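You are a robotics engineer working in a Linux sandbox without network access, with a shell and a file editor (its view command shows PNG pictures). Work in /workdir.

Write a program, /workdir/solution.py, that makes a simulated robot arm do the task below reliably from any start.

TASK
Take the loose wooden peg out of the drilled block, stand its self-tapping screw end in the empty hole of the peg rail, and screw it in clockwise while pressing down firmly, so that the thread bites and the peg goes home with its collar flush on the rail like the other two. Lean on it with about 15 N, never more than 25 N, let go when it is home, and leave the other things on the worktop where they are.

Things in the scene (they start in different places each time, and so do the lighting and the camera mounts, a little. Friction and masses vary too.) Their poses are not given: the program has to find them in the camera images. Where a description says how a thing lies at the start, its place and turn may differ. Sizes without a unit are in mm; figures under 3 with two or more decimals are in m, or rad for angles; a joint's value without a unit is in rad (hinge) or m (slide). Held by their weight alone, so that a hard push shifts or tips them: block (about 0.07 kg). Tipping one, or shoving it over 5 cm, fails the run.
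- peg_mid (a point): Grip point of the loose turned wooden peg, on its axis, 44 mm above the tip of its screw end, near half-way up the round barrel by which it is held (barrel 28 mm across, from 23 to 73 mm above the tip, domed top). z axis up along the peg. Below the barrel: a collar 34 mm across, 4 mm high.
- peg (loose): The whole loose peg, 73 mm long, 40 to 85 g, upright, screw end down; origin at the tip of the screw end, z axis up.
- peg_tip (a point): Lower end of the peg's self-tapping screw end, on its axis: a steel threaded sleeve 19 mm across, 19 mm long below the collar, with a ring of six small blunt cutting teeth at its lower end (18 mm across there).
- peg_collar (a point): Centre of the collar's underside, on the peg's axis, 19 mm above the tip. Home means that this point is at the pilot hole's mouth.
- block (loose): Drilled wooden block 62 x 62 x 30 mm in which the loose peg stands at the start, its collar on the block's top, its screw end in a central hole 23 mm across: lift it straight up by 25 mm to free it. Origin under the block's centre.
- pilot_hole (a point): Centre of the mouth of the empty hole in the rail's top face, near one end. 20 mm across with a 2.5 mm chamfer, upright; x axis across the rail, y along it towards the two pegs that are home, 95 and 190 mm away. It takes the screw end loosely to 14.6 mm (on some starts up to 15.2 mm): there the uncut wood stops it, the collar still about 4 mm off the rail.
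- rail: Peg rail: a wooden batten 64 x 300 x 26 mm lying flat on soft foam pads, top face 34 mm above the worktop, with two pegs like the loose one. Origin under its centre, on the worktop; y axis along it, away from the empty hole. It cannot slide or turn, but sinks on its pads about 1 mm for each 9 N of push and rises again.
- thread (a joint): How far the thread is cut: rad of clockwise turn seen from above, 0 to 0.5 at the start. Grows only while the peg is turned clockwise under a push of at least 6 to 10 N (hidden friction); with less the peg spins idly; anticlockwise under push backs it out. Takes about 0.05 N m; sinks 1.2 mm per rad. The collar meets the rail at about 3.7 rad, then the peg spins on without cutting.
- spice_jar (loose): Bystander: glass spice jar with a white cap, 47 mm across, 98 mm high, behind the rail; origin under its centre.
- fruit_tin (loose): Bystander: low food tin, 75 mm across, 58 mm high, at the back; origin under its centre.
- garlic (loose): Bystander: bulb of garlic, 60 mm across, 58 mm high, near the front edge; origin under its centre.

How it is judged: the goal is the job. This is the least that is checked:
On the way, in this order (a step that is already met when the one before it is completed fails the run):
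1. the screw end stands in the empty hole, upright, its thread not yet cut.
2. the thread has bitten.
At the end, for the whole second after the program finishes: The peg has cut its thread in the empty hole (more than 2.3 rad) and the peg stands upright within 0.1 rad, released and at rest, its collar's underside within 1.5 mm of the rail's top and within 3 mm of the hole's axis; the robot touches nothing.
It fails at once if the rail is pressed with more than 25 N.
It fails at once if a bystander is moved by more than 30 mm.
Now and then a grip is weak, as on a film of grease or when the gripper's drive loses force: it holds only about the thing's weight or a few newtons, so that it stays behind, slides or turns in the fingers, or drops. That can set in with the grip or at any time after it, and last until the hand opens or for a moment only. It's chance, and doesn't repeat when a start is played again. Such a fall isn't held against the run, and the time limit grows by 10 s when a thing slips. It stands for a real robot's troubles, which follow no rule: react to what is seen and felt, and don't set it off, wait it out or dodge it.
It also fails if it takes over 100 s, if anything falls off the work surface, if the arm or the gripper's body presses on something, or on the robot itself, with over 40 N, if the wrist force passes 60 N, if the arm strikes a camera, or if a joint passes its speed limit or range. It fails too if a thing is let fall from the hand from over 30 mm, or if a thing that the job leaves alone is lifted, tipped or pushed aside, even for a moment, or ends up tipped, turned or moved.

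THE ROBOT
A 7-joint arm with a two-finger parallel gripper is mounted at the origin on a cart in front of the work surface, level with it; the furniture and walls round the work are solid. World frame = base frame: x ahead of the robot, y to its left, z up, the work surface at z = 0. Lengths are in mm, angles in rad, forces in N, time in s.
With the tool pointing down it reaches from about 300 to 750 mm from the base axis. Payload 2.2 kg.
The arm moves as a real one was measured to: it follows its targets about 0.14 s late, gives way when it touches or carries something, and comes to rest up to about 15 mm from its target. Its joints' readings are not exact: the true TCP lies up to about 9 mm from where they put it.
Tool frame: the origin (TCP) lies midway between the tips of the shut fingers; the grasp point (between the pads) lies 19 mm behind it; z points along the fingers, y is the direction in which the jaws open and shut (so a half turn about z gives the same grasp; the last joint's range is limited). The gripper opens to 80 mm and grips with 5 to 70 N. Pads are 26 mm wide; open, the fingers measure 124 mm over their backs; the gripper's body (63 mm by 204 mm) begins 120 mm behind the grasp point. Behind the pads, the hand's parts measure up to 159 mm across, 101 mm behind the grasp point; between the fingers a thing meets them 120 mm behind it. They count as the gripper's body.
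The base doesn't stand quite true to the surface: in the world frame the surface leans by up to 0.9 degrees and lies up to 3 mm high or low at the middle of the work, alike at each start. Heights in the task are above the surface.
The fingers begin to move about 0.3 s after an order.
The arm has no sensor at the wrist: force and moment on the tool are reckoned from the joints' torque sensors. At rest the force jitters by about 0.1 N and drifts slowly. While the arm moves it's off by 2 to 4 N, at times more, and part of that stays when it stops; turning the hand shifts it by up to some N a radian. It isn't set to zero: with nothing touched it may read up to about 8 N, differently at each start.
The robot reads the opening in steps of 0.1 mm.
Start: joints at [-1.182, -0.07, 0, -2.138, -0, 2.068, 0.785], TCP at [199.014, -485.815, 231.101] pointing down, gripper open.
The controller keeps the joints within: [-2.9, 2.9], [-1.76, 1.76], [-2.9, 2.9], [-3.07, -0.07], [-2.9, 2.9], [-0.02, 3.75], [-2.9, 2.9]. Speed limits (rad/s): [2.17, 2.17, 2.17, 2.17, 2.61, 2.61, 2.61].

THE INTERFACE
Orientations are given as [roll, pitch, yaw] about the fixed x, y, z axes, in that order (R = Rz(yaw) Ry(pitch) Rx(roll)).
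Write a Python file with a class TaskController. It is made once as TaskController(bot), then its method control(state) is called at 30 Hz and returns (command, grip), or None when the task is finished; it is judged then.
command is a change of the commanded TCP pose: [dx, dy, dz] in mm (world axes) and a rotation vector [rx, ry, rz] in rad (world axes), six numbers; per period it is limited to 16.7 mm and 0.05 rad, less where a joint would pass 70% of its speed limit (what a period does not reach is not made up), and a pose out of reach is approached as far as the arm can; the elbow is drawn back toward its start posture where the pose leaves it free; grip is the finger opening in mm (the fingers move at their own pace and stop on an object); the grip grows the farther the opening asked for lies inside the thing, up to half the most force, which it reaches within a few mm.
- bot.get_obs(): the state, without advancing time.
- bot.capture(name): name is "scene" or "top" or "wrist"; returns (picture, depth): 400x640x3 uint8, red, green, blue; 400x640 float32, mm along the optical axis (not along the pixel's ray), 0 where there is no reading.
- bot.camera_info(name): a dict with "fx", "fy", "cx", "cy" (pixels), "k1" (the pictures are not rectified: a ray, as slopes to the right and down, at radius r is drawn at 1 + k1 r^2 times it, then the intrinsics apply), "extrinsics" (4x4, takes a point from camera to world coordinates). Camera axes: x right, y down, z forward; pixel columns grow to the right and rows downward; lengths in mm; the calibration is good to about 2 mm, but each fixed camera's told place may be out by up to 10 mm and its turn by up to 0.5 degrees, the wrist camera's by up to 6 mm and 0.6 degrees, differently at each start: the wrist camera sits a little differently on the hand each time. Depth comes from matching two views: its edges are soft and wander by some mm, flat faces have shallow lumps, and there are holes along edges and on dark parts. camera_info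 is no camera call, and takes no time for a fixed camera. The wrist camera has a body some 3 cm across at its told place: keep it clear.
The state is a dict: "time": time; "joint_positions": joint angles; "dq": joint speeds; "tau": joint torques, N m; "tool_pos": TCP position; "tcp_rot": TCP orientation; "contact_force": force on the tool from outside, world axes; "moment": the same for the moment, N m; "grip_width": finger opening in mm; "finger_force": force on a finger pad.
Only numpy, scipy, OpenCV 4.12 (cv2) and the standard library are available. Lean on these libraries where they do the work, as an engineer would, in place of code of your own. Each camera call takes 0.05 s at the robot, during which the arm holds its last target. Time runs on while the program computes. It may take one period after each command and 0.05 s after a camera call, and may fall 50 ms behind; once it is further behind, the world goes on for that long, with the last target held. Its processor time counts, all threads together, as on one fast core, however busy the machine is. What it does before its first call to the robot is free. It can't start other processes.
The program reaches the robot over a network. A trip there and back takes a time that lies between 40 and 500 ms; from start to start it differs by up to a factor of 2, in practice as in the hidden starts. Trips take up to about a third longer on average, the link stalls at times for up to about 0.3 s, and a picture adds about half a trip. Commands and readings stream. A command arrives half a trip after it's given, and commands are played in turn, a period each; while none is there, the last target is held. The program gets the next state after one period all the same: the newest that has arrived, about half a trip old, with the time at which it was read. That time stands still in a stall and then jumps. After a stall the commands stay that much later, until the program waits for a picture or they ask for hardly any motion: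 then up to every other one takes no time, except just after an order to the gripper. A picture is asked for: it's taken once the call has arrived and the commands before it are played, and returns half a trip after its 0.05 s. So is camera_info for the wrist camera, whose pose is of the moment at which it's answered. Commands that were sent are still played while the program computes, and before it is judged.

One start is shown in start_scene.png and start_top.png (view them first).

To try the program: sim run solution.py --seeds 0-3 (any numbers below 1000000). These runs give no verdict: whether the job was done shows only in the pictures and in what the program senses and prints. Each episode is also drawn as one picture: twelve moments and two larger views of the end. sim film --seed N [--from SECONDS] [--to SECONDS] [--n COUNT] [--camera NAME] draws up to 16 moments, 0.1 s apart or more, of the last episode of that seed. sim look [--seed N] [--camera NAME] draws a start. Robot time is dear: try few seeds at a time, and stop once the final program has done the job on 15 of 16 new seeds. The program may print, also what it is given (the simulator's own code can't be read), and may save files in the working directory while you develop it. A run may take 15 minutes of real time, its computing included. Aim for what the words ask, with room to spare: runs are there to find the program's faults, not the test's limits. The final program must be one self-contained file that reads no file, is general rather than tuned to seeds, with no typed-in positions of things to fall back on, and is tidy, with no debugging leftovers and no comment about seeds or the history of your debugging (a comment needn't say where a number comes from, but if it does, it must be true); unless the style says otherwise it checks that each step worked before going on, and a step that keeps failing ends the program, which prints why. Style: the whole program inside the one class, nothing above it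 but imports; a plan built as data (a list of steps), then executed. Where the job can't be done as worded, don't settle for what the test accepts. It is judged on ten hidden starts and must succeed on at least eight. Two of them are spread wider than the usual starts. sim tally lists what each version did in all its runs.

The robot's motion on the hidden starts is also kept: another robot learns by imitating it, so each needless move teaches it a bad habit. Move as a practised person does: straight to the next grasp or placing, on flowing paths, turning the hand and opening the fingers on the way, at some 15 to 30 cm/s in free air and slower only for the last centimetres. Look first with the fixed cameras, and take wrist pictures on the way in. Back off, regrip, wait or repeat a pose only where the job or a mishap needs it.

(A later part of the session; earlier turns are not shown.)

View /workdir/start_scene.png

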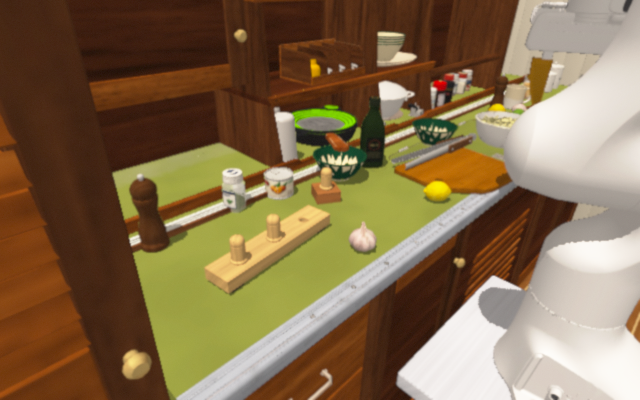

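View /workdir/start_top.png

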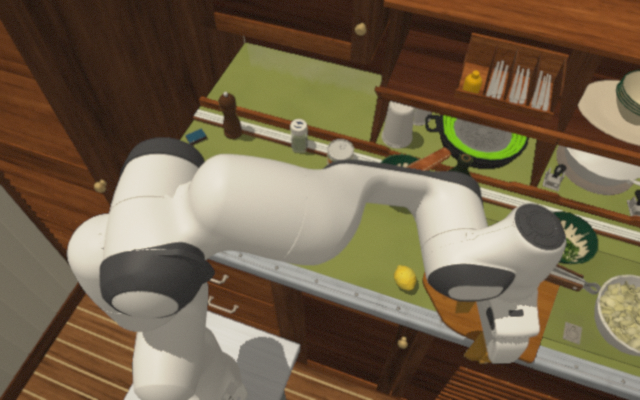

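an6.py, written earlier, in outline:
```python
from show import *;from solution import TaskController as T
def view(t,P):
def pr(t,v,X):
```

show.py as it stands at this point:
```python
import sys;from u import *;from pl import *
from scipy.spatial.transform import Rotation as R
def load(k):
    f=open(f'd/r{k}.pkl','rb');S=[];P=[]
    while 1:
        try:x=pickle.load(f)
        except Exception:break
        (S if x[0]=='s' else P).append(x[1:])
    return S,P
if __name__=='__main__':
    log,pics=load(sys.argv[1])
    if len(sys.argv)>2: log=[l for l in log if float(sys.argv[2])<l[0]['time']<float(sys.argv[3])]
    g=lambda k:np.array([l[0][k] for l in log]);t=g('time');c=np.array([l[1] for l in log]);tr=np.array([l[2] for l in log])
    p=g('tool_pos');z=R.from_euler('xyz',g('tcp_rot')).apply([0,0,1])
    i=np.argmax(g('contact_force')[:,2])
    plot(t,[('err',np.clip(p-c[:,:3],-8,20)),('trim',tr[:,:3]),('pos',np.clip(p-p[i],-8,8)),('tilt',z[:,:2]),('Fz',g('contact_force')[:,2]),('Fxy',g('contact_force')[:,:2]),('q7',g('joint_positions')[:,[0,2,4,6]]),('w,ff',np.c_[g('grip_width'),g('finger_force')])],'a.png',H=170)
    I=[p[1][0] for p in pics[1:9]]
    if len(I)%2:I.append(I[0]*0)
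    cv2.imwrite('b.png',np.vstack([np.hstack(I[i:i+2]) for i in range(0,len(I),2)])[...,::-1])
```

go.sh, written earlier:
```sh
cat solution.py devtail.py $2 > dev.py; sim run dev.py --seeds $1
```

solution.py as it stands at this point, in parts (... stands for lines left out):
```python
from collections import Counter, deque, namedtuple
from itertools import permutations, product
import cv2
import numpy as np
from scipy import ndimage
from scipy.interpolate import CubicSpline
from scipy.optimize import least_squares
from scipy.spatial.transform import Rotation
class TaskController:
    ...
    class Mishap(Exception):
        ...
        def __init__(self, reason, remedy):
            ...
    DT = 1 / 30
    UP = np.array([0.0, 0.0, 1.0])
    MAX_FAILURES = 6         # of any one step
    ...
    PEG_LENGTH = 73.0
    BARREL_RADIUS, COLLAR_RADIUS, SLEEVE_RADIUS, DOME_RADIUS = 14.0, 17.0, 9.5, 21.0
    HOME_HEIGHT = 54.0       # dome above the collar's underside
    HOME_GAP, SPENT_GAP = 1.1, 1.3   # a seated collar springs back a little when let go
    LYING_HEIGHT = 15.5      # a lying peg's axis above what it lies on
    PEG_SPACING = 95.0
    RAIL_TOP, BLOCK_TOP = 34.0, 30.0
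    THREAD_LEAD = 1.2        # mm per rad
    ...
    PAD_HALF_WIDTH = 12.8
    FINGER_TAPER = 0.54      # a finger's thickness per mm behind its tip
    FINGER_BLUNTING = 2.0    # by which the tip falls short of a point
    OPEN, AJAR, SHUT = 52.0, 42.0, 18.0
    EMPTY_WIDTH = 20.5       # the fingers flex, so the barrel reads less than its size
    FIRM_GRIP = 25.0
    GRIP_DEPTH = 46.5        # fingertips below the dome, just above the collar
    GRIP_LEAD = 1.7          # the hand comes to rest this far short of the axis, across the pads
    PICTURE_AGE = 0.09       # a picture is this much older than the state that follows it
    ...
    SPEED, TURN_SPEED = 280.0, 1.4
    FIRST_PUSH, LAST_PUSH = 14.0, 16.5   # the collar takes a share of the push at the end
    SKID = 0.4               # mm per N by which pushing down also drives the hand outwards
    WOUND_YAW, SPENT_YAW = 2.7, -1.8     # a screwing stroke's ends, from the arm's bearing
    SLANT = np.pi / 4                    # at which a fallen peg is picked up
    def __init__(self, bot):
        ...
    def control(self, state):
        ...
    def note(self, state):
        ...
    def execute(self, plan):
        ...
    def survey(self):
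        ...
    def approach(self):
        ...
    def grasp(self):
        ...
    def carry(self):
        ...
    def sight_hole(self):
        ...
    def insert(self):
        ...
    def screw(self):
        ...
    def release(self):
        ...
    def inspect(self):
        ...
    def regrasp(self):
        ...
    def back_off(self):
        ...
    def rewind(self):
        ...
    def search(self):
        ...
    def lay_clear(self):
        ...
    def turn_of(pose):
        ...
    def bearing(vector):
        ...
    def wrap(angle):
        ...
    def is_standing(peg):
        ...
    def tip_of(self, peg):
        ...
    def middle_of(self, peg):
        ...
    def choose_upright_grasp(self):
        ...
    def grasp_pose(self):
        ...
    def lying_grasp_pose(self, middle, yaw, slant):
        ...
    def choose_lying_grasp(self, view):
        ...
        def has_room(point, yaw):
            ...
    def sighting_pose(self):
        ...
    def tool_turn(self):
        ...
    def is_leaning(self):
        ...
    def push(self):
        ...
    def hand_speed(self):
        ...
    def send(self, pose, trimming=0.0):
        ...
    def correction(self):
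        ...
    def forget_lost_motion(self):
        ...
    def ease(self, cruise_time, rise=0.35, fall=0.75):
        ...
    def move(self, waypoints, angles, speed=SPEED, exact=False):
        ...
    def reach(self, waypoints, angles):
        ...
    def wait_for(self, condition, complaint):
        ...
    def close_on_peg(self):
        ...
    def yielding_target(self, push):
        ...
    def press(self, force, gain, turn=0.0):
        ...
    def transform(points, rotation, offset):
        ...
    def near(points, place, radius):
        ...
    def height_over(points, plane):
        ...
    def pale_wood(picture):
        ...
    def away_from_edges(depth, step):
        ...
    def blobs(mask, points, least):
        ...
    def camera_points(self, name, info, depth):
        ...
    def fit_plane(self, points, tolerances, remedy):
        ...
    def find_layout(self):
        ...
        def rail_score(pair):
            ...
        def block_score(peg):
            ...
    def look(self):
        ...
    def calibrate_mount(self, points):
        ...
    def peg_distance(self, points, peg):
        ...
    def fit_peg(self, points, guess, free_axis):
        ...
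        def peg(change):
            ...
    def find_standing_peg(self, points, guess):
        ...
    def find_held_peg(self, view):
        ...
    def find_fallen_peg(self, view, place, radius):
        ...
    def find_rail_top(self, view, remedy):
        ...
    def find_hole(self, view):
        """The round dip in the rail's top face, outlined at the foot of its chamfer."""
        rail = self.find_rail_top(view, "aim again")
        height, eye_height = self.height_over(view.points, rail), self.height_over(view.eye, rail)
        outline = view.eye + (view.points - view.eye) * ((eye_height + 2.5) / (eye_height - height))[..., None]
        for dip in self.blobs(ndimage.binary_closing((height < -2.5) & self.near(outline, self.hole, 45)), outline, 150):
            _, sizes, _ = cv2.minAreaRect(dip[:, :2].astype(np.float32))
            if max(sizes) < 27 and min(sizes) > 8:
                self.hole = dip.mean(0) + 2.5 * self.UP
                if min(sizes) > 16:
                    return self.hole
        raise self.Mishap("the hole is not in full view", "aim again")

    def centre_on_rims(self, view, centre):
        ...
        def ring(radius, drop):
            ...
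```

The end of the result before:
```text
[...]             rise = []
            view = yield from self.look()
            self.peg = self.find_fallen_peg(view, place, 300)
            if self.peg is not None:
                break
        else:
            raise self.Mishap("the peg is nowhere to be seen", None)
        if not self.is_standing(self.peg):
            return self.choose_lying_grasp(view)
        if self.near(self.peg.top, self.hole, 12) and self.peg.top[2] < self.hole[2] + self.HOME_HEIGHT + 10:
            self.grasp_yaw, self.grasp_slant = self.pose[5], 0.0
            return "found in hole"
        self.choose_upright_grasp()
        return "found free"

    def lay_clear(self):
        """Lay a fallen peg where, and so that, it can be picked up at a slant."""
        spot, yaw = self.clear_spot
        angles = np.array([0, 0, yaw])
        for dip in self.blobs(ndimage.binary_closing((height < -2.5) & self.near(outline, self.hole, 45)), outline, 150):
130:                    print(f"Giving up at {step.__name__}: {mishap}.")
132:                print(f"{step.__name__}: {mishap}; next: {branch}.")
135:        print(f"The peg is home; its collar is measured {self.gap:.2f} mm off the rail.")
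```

```bash
cd /workdir; python3 - <<'E'
exec(open('ed.py').read())
rep('''        for dip in self.blobs(ndimage.binary_closing((height < -2.5) & self.near(outline, self.hole, 45)), outline, 150):
''','''        sunken = ndimage.binary_closing((height < -2.5) & self.near(outline, self.hole, 45))
        for dip in self.blobs(sunken, outline, 150):
''')
save()
E
sim run solution.py --seeds 100-107
```

```text
seed 100: ran (25.42 s)
  peaks (forces smoothed over 0.04 s; joint_speed as a share of its limit): {'wrist_N': 20.39, 'joint_speed': 0.52}
  printed:
    screw: the fingers are sliding down the peg; next: let go.
    inspect: the collar is 3.1 mm off the rail; next: tighten.
    The peg is home; its collar is measured 0.50 mm off the rail.
seed 101: ran (20.07 s)
  peaks (forces smoothed over 0.04 s; joint_speed as a share of its limit): {'wrist_N': 19.45, 'joint_speed': 0.53}
  printed:
    The peg is home; its collar is measured 0.64 mm off the rail.
seed 102: ran (19.16 s)
  peaks (forces smoothed over 0.04 s; joint_speed as a share of its limit): {'wrist_N': 17.02, 'joint_speed': 0.53}
  printed:
    The peg is home; its collar is measured 0.19 mm off the rail.
seed 103: ran (19.09 s, 0.05 s of it while the program computed)
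  peaks (forces smoothed over 0.04 s; joint_speed as a share of its limit): {'wrist_N': 17.06, 'joint_speed': 0.52}
  printed:
    The peg is home; its collar is measured 0.90 mm off the rail.
seed 104: ran (23.4 s)
  peaks (forces smoothed over 0.04 s; joint_speed as a share of its limit): {'wrist_N': 21.52, 'joint_speed': 0.52}
  printed:
    screw: the grip is weak; next: let go.
    inspect: the collar is 3.7 mm off the rail; next: tighten.
    The peg is home; its collar is measured 0.62 mm off the rail.
seed 105: ran (19.3 s)
  peaks (forces smoothed over 0.04 s; joint_speed as a share of its limit): {'wrist_N': 18.92, 'joint_speed': 0.52}
  printed:
    The peg is home; its collar is measured 0.52 mm off the rail.
seed 106: ran (23.57 s)
  peaks (forces smoothed over 0.04 s; joint_speed as a share of its limit): {'wrist_N': 16.17, 'joint_speed': 0.53}
  printed:
    The peg is home; its collar is measured 0.81 mm off the rail.
seed 107: ran (18.77 s)
  peaks (forces smoothed over 0.04 s; joint_speed as a share of its limit): {'wrist_N': 16.09, 'joint_speed': 0.52}
  printed:
    The peg is home; its collar is measured 0.46 mm off the rail.
seed 100 drawn, picture: /workdir/pics/film_48_100.png
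seed 101 drawn, picture: /workdir/pics/film_48_101.png
seed 102 drawn, picture: /workdir/pics/film_48_102.png
seed 103 drawn, picture: /workdir/pics/film_48_103.png
seed 104 drawn, picture: /workdir/pics/film_48_104.png
seed 105 drawn, picture: /workdir/pics/film_48_105.png
seed 106 drawn, picture: /workdir/pics/film_48_106.png
seed 107 drawn, picture: /workdir/pics/film_48_107.png
8 run
```

View /workdir/pics/film_48_106.png

```bash
cd /workdir; sim run solution.py --seeds 108-115; sim tally | tail -8
```

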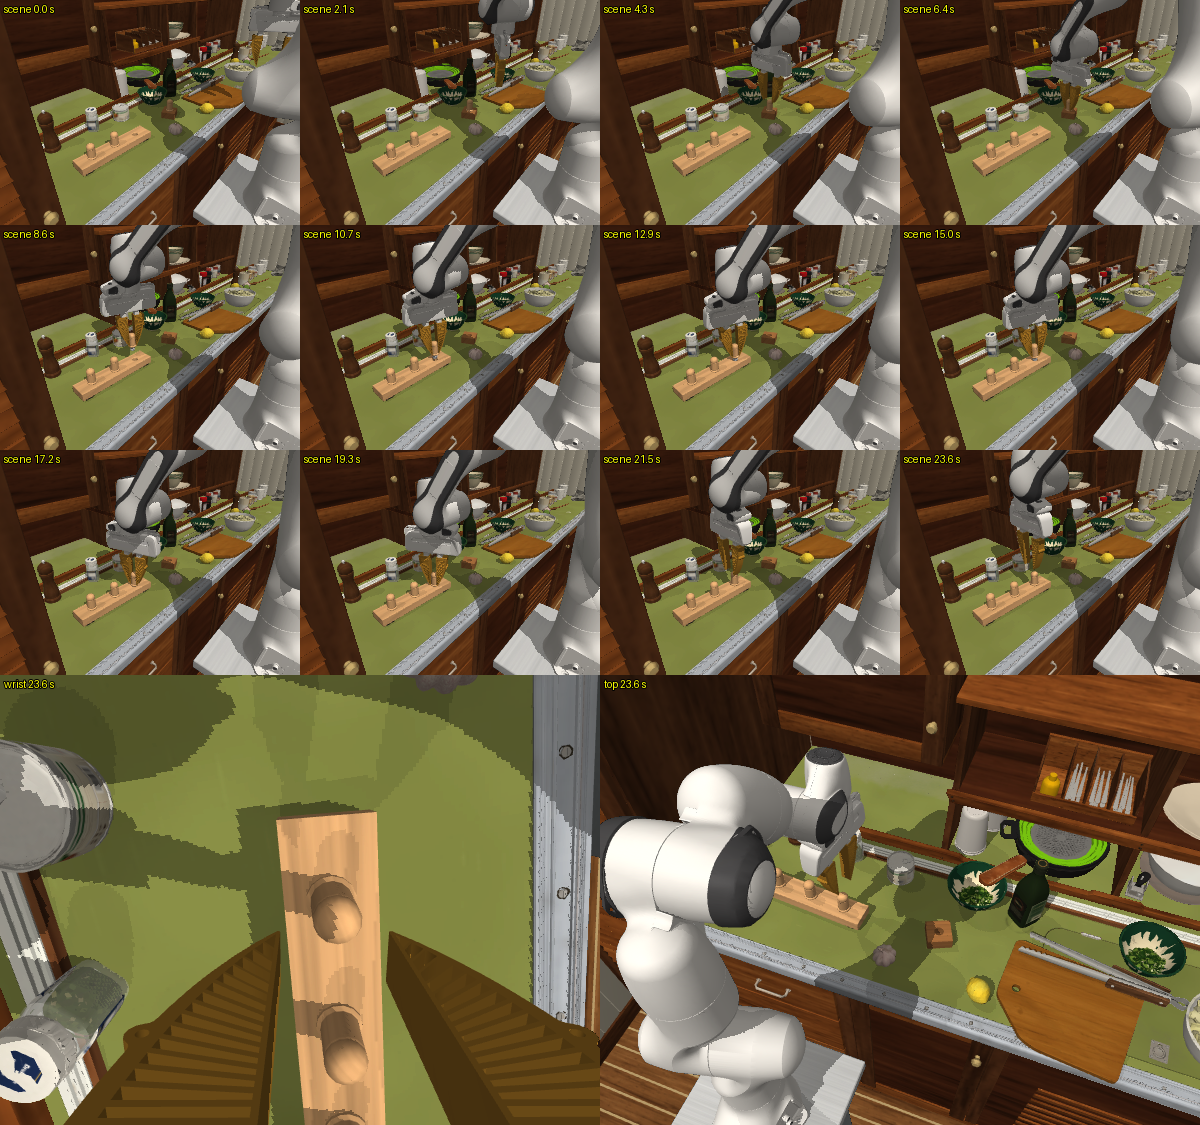

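```text
seed 108: ran (18.84 s)
  peaks (forces smoothed over 0.04 s; joint_speed as a share of its limit): {'wrist_N': 16.97, 'joint_speed': 0.52}
  printed:
    The peg is home; its collar is measured 0.61 mm off the rail.
seed 109: ran (19.89 s, 0.06 s of it while the program computed)
  peaks (forces smoothed over 0.04 s; joint_speed as a share of its limit): {'wrist_N': 17.51, 'joint_speed': 0.52}
  printed:
    The peg is home; its collar is measured 0.56 mm off the rail.
seed 110: ran (19.88 s)
  peaks (forces smoothed over 0.04 s; joint_speed as a share of its limit): {'wrist_N': 17.66, 'joint_speed': 0.52}
  printed:
    The peg is home; its collar is measured 0.51 mm off the rail.
seed 111: ran (20.34 s, 0.06 s of it while the program computed)
  peaks (forces smoothed over 0.04 s; joint_speed as a share of its limit): {'wrist_N': 17.16, 'joint_speed': 0.53}
  printed:
    The peg is home; its collar is measured 0.43 mm off the rail.
seed 112: ran (18.73 s)
  peaks (forces smoothed over 0.04 s; joint_speed as a share of its limit): {'wrist_N': 16.71, 'joint_speed': 0.52}
  printed:
    The peg is home; its collar is measured 0.68 mm off the rail.
seed 113: ran (18.94 s)
  peaks (forces smoothed over 0.04 s; joint_speed as a share of its limit): {'wrist_N': 17.43, 'joint_speed': 0.52}
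  printed:
    The peg is home; its collar is measured 0.70 mm off the rail.
seed 114: ran (18.15 s)
  peaks (forces smoothed over 0.04 s; joint_speed as a share of its limit): {'wrist_N': 16.47, 'joint_speed': 0.53}
  printed:
    The peg is home; its collar is measured 1.09 mm off the rail.
seed 115: ran (30.79 s)
  peaks (forces smoothed over 0.04 s; joint_speed as a share of its limit): {'wrist_N': 18.89, 'joint_speed': 0.53}
  printed:
    inspect: the collar is 2.2 mm off the rail; next: tighten.
    The peg is home; its collar is measured 0.88 mm off the rail.
seed 108 drawn, picture: /workdir/pics/film_56_108.png
seed 109 drawn, picture: /workdir/pics/film_56_109.png
seed 110 drawn, picture: /workdir/pics/film_56_110.png
seed 111 drawn, picture: /workdir/pics/film_56_111.png
seed 112 drawn, picture: /workdir/pics/film_56_112.png
seed 113 drawn, picture: /workdir/pics/film_56_113.png
seed 114 drawn, picture: /workdir/pics/film_56_114.png
seed 115 drawn, picture: /workdir/pics/film_56_115.png
8 run
version 14, dev.py: 4 runs, on seeds 6,8-10; peak wrist force 20 N, highest fall 0 mm, largest shift of a thing to be left alone 0 mm
version 15, dev.py: 1 runs, on seeds 6; peak wrist force 24 N, highest fall 0 mm, largest shift of a thing to be left alone 0 mm
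version 16, dev.py: 2 runs, on seeds 11-12; peak wrist force 18 N, highest fall 61 mm, largest shift of a thing to be left alone 0 mm
version 17, dev.py: 2 runs, on seeds 11-12; peak wrist force 18 N, highest fall 61 mm, largest shift of a thing to be left alone 0 mm
version 18, dev.py: 1 runs, on seeds 11; peak wrist force 21 N, highest fall 54 mm, largest shift of a thing to be left alone 0 mm
version 19, dev.py: 1 runs, on seeds 13; peak wrist force 17 N, highest fall 0 mm, largest shift of a thing to be left alone 2 mm
version 20, dev.py: 2 runs, on seeds 14-15; peak wrist force 20 N, highest fall 15 mm, largest shift of a thing to be left alone 0 mm
version 21, solution.py as it stands: 16 runs, on seeds 100-115; peak wrist force 22 N, highest fall 0 mm, largest shift of a thing to be left alone 2 mm
```

```bash
cd /workdir; sim tally | cut -c1-170 | head -14; cat > an8.py <<'E'
from an6 import *
from scipy import ndimage as ni
S,P=load(22266678);t=T(None)
for j in range(1,len(P)):
    v=view(t,P[j]);p=v.points;pl=t.fit_plane(p[t.near(p,v.tool_position,150)&(abs(p[...,2])<20)],(8,3,2),0);h=t.height_over(p,pl)
    print(j,P[j][2]['time'],[ (len(b),np.round(cv2.minAreaRect(b[:,:2].astype(np.float32))[0],1).tolist(),np.round(cv2.minAreaRect(b[:,:2].astype(np.float32))[1:][1],1).item()) for b in t.blobs((h>26)&(h<62)&t.away_from_edges(v.depth,8),p,1500)])
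E
python3 an8.py; python3 show.py 22266678; python3 - <<'E'
import cv2,numpy as np
for s in range(100,116):
    im=cv2.imread(f'/workdir/pics/film_{48 if s<108 else 56}_{s}.png')
    a,b=im[90:150,150:210],im[540:600,1050:1110]
    if s==100:L=[]
    L.append(np.vstack([cv2.resize(x,None,fx=3,fy=3,interpolation=cv2.INTER_CUBIC) for x in (a,b)]))
cv2.imwrite('/workdir/a.png',np.vstack([np.hstack(L[:8]),np.hstack(L[8:])]))
E
```

View /workdir/b.png

View /workdir/a.png

```text
versions 1-9: 16 runs
version 10, dev.py: 1 runs, on seeds 1; peak wrist force 20 N, highest fall 0 mm, largest shift of a thing to be left alone 0 mm
version 11, dev.py: 1 runs, on seeds 2; peak wrist force 22 N, highest fall 0 mm, largest shift of a thing to be left alone 2 mm
version 12, dev.py: 6 runs, on seeds 3-8; peak wrist force 20 N, highest fall 0 mm, largest shift of a thing to be left alone 1 mm
version 13, dev.py: 3 runs, on seeds 5-6,8; peak wrist force 20 N, highest fall 0 mm, largest shift of a thing to be left alone 0 mm
version 14, dev.py: 4 runs, on seeds 6,8-10; peak wrist force 20 N, highest fall 0 mm, largest shift of a thing to be left alone 0 mm
version 15, dev.py: 1 runs, on seeds 6; peak wrist force 24 N, highest fall 0 mm, largest shift of a thing to be left alone 0 mm
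version 16, dev.py: 2 runs, on seeds 11-12; peak wrist force 18 N, highest fall 61 mm, largest shift of a thing to be left alone 0 mm
version 17, dev.py: 2 runs, on seeds 11-12; peak wrist force 18 N, highest fall 61 mm, largest shift of a thing to be left alone 0 mm
version 18, dev.py: 1 runs, on seeds 11; peak wrist force 21 N, highest fall 54 mm, largest shift of a thing to be left alone 0 mm
version 19, dev.py: 1 runs, on seeds 13; peak wrist force 17 N, highest fall 0 mm, largest shift of a thing to be left alone 2 mm
version 20, dev.py: 2 runs, on seeds 14-15; peak wrist force 20 N, highest fall 15 mm, largest shift of a thing to be left alone 0 mm
version 21, solution.py as it stands: 16 runs, on seeds 100-115; peak wrist force 22 N, highest fall 0 mm, largest shift of a thing to be left alone 2 mm
1 3.1417 [(5070, [513.2, -9.1], 80.5), (4187, [385.4, -47.5], 46.6), (4403, [474.5, -136.7], 65.2)]
2 8.4583 [(1813, [395.0, -49.6], 67.2), (22139, [529.3, 106.7], 80.4), (3624, [471.2, -135.5], 66.1), (2015, [629.1, -318.1], 66.1), (2470, [752.5, -51.6], 89.8)]
3 10.3917 [(3071, [509.2, -17.6], 85.0), (4635, [383.2, -45.2], 43.0), (2226, [662.7, -123.7], 81.4), (4636, [471.5, -136.0], 63.6)]
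4 15.6417 [(5341, [387.4, -46.8], 68.5), (30624, [527.0, 93.6], 80.1), (6876, [472.9, -135.6], 64.5)]
5 25.8083 [(7009, [688.0, -111.7], 82.7), (4801, [383.4, -47.2], 86.7), (8487, [753.6, 36.9], 89.6), (18029, [526.2, 87.3], 80.2), (1613, [661.7, 32.7], 29.7)]
```

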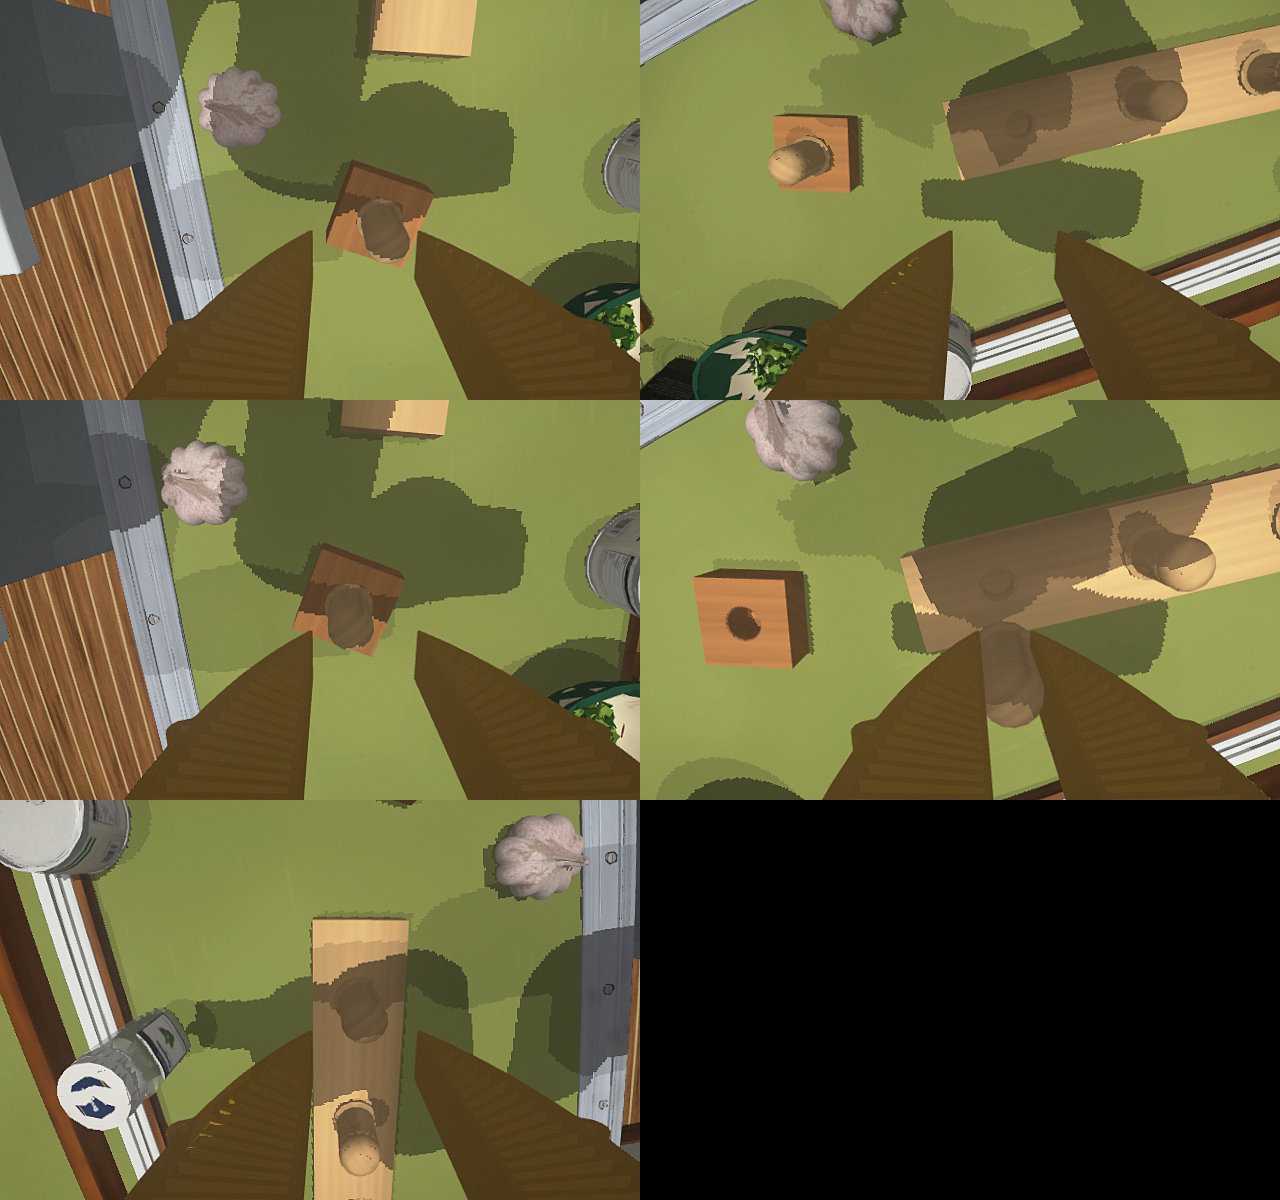

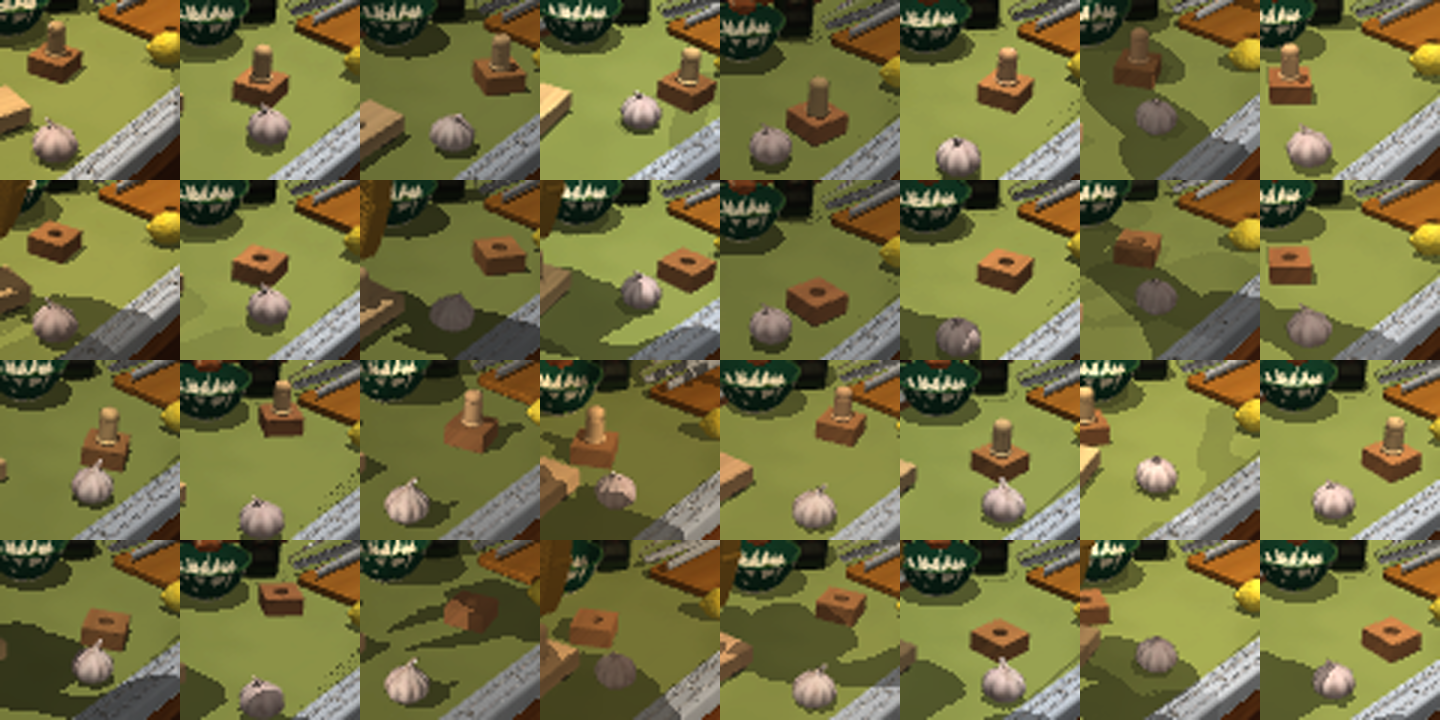

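```bash
cd /workdir; rm -rf d __pycache__ a.png b.png c.png an*.py x*.py dev*.py ed.py go.sh grab.py off.py old1.py pl.py probe.py show.py u.py v.py; ls; sim tally | tail -1
```

```text
pics
solution.py
start_scene.png
start_top.png
version 21, solution.py as it stands: 16 runs, on seeds 100-115; peak wrist force 22 N, highest fall 0 mm, largest shift of a thing to be left alone 2 mm
```

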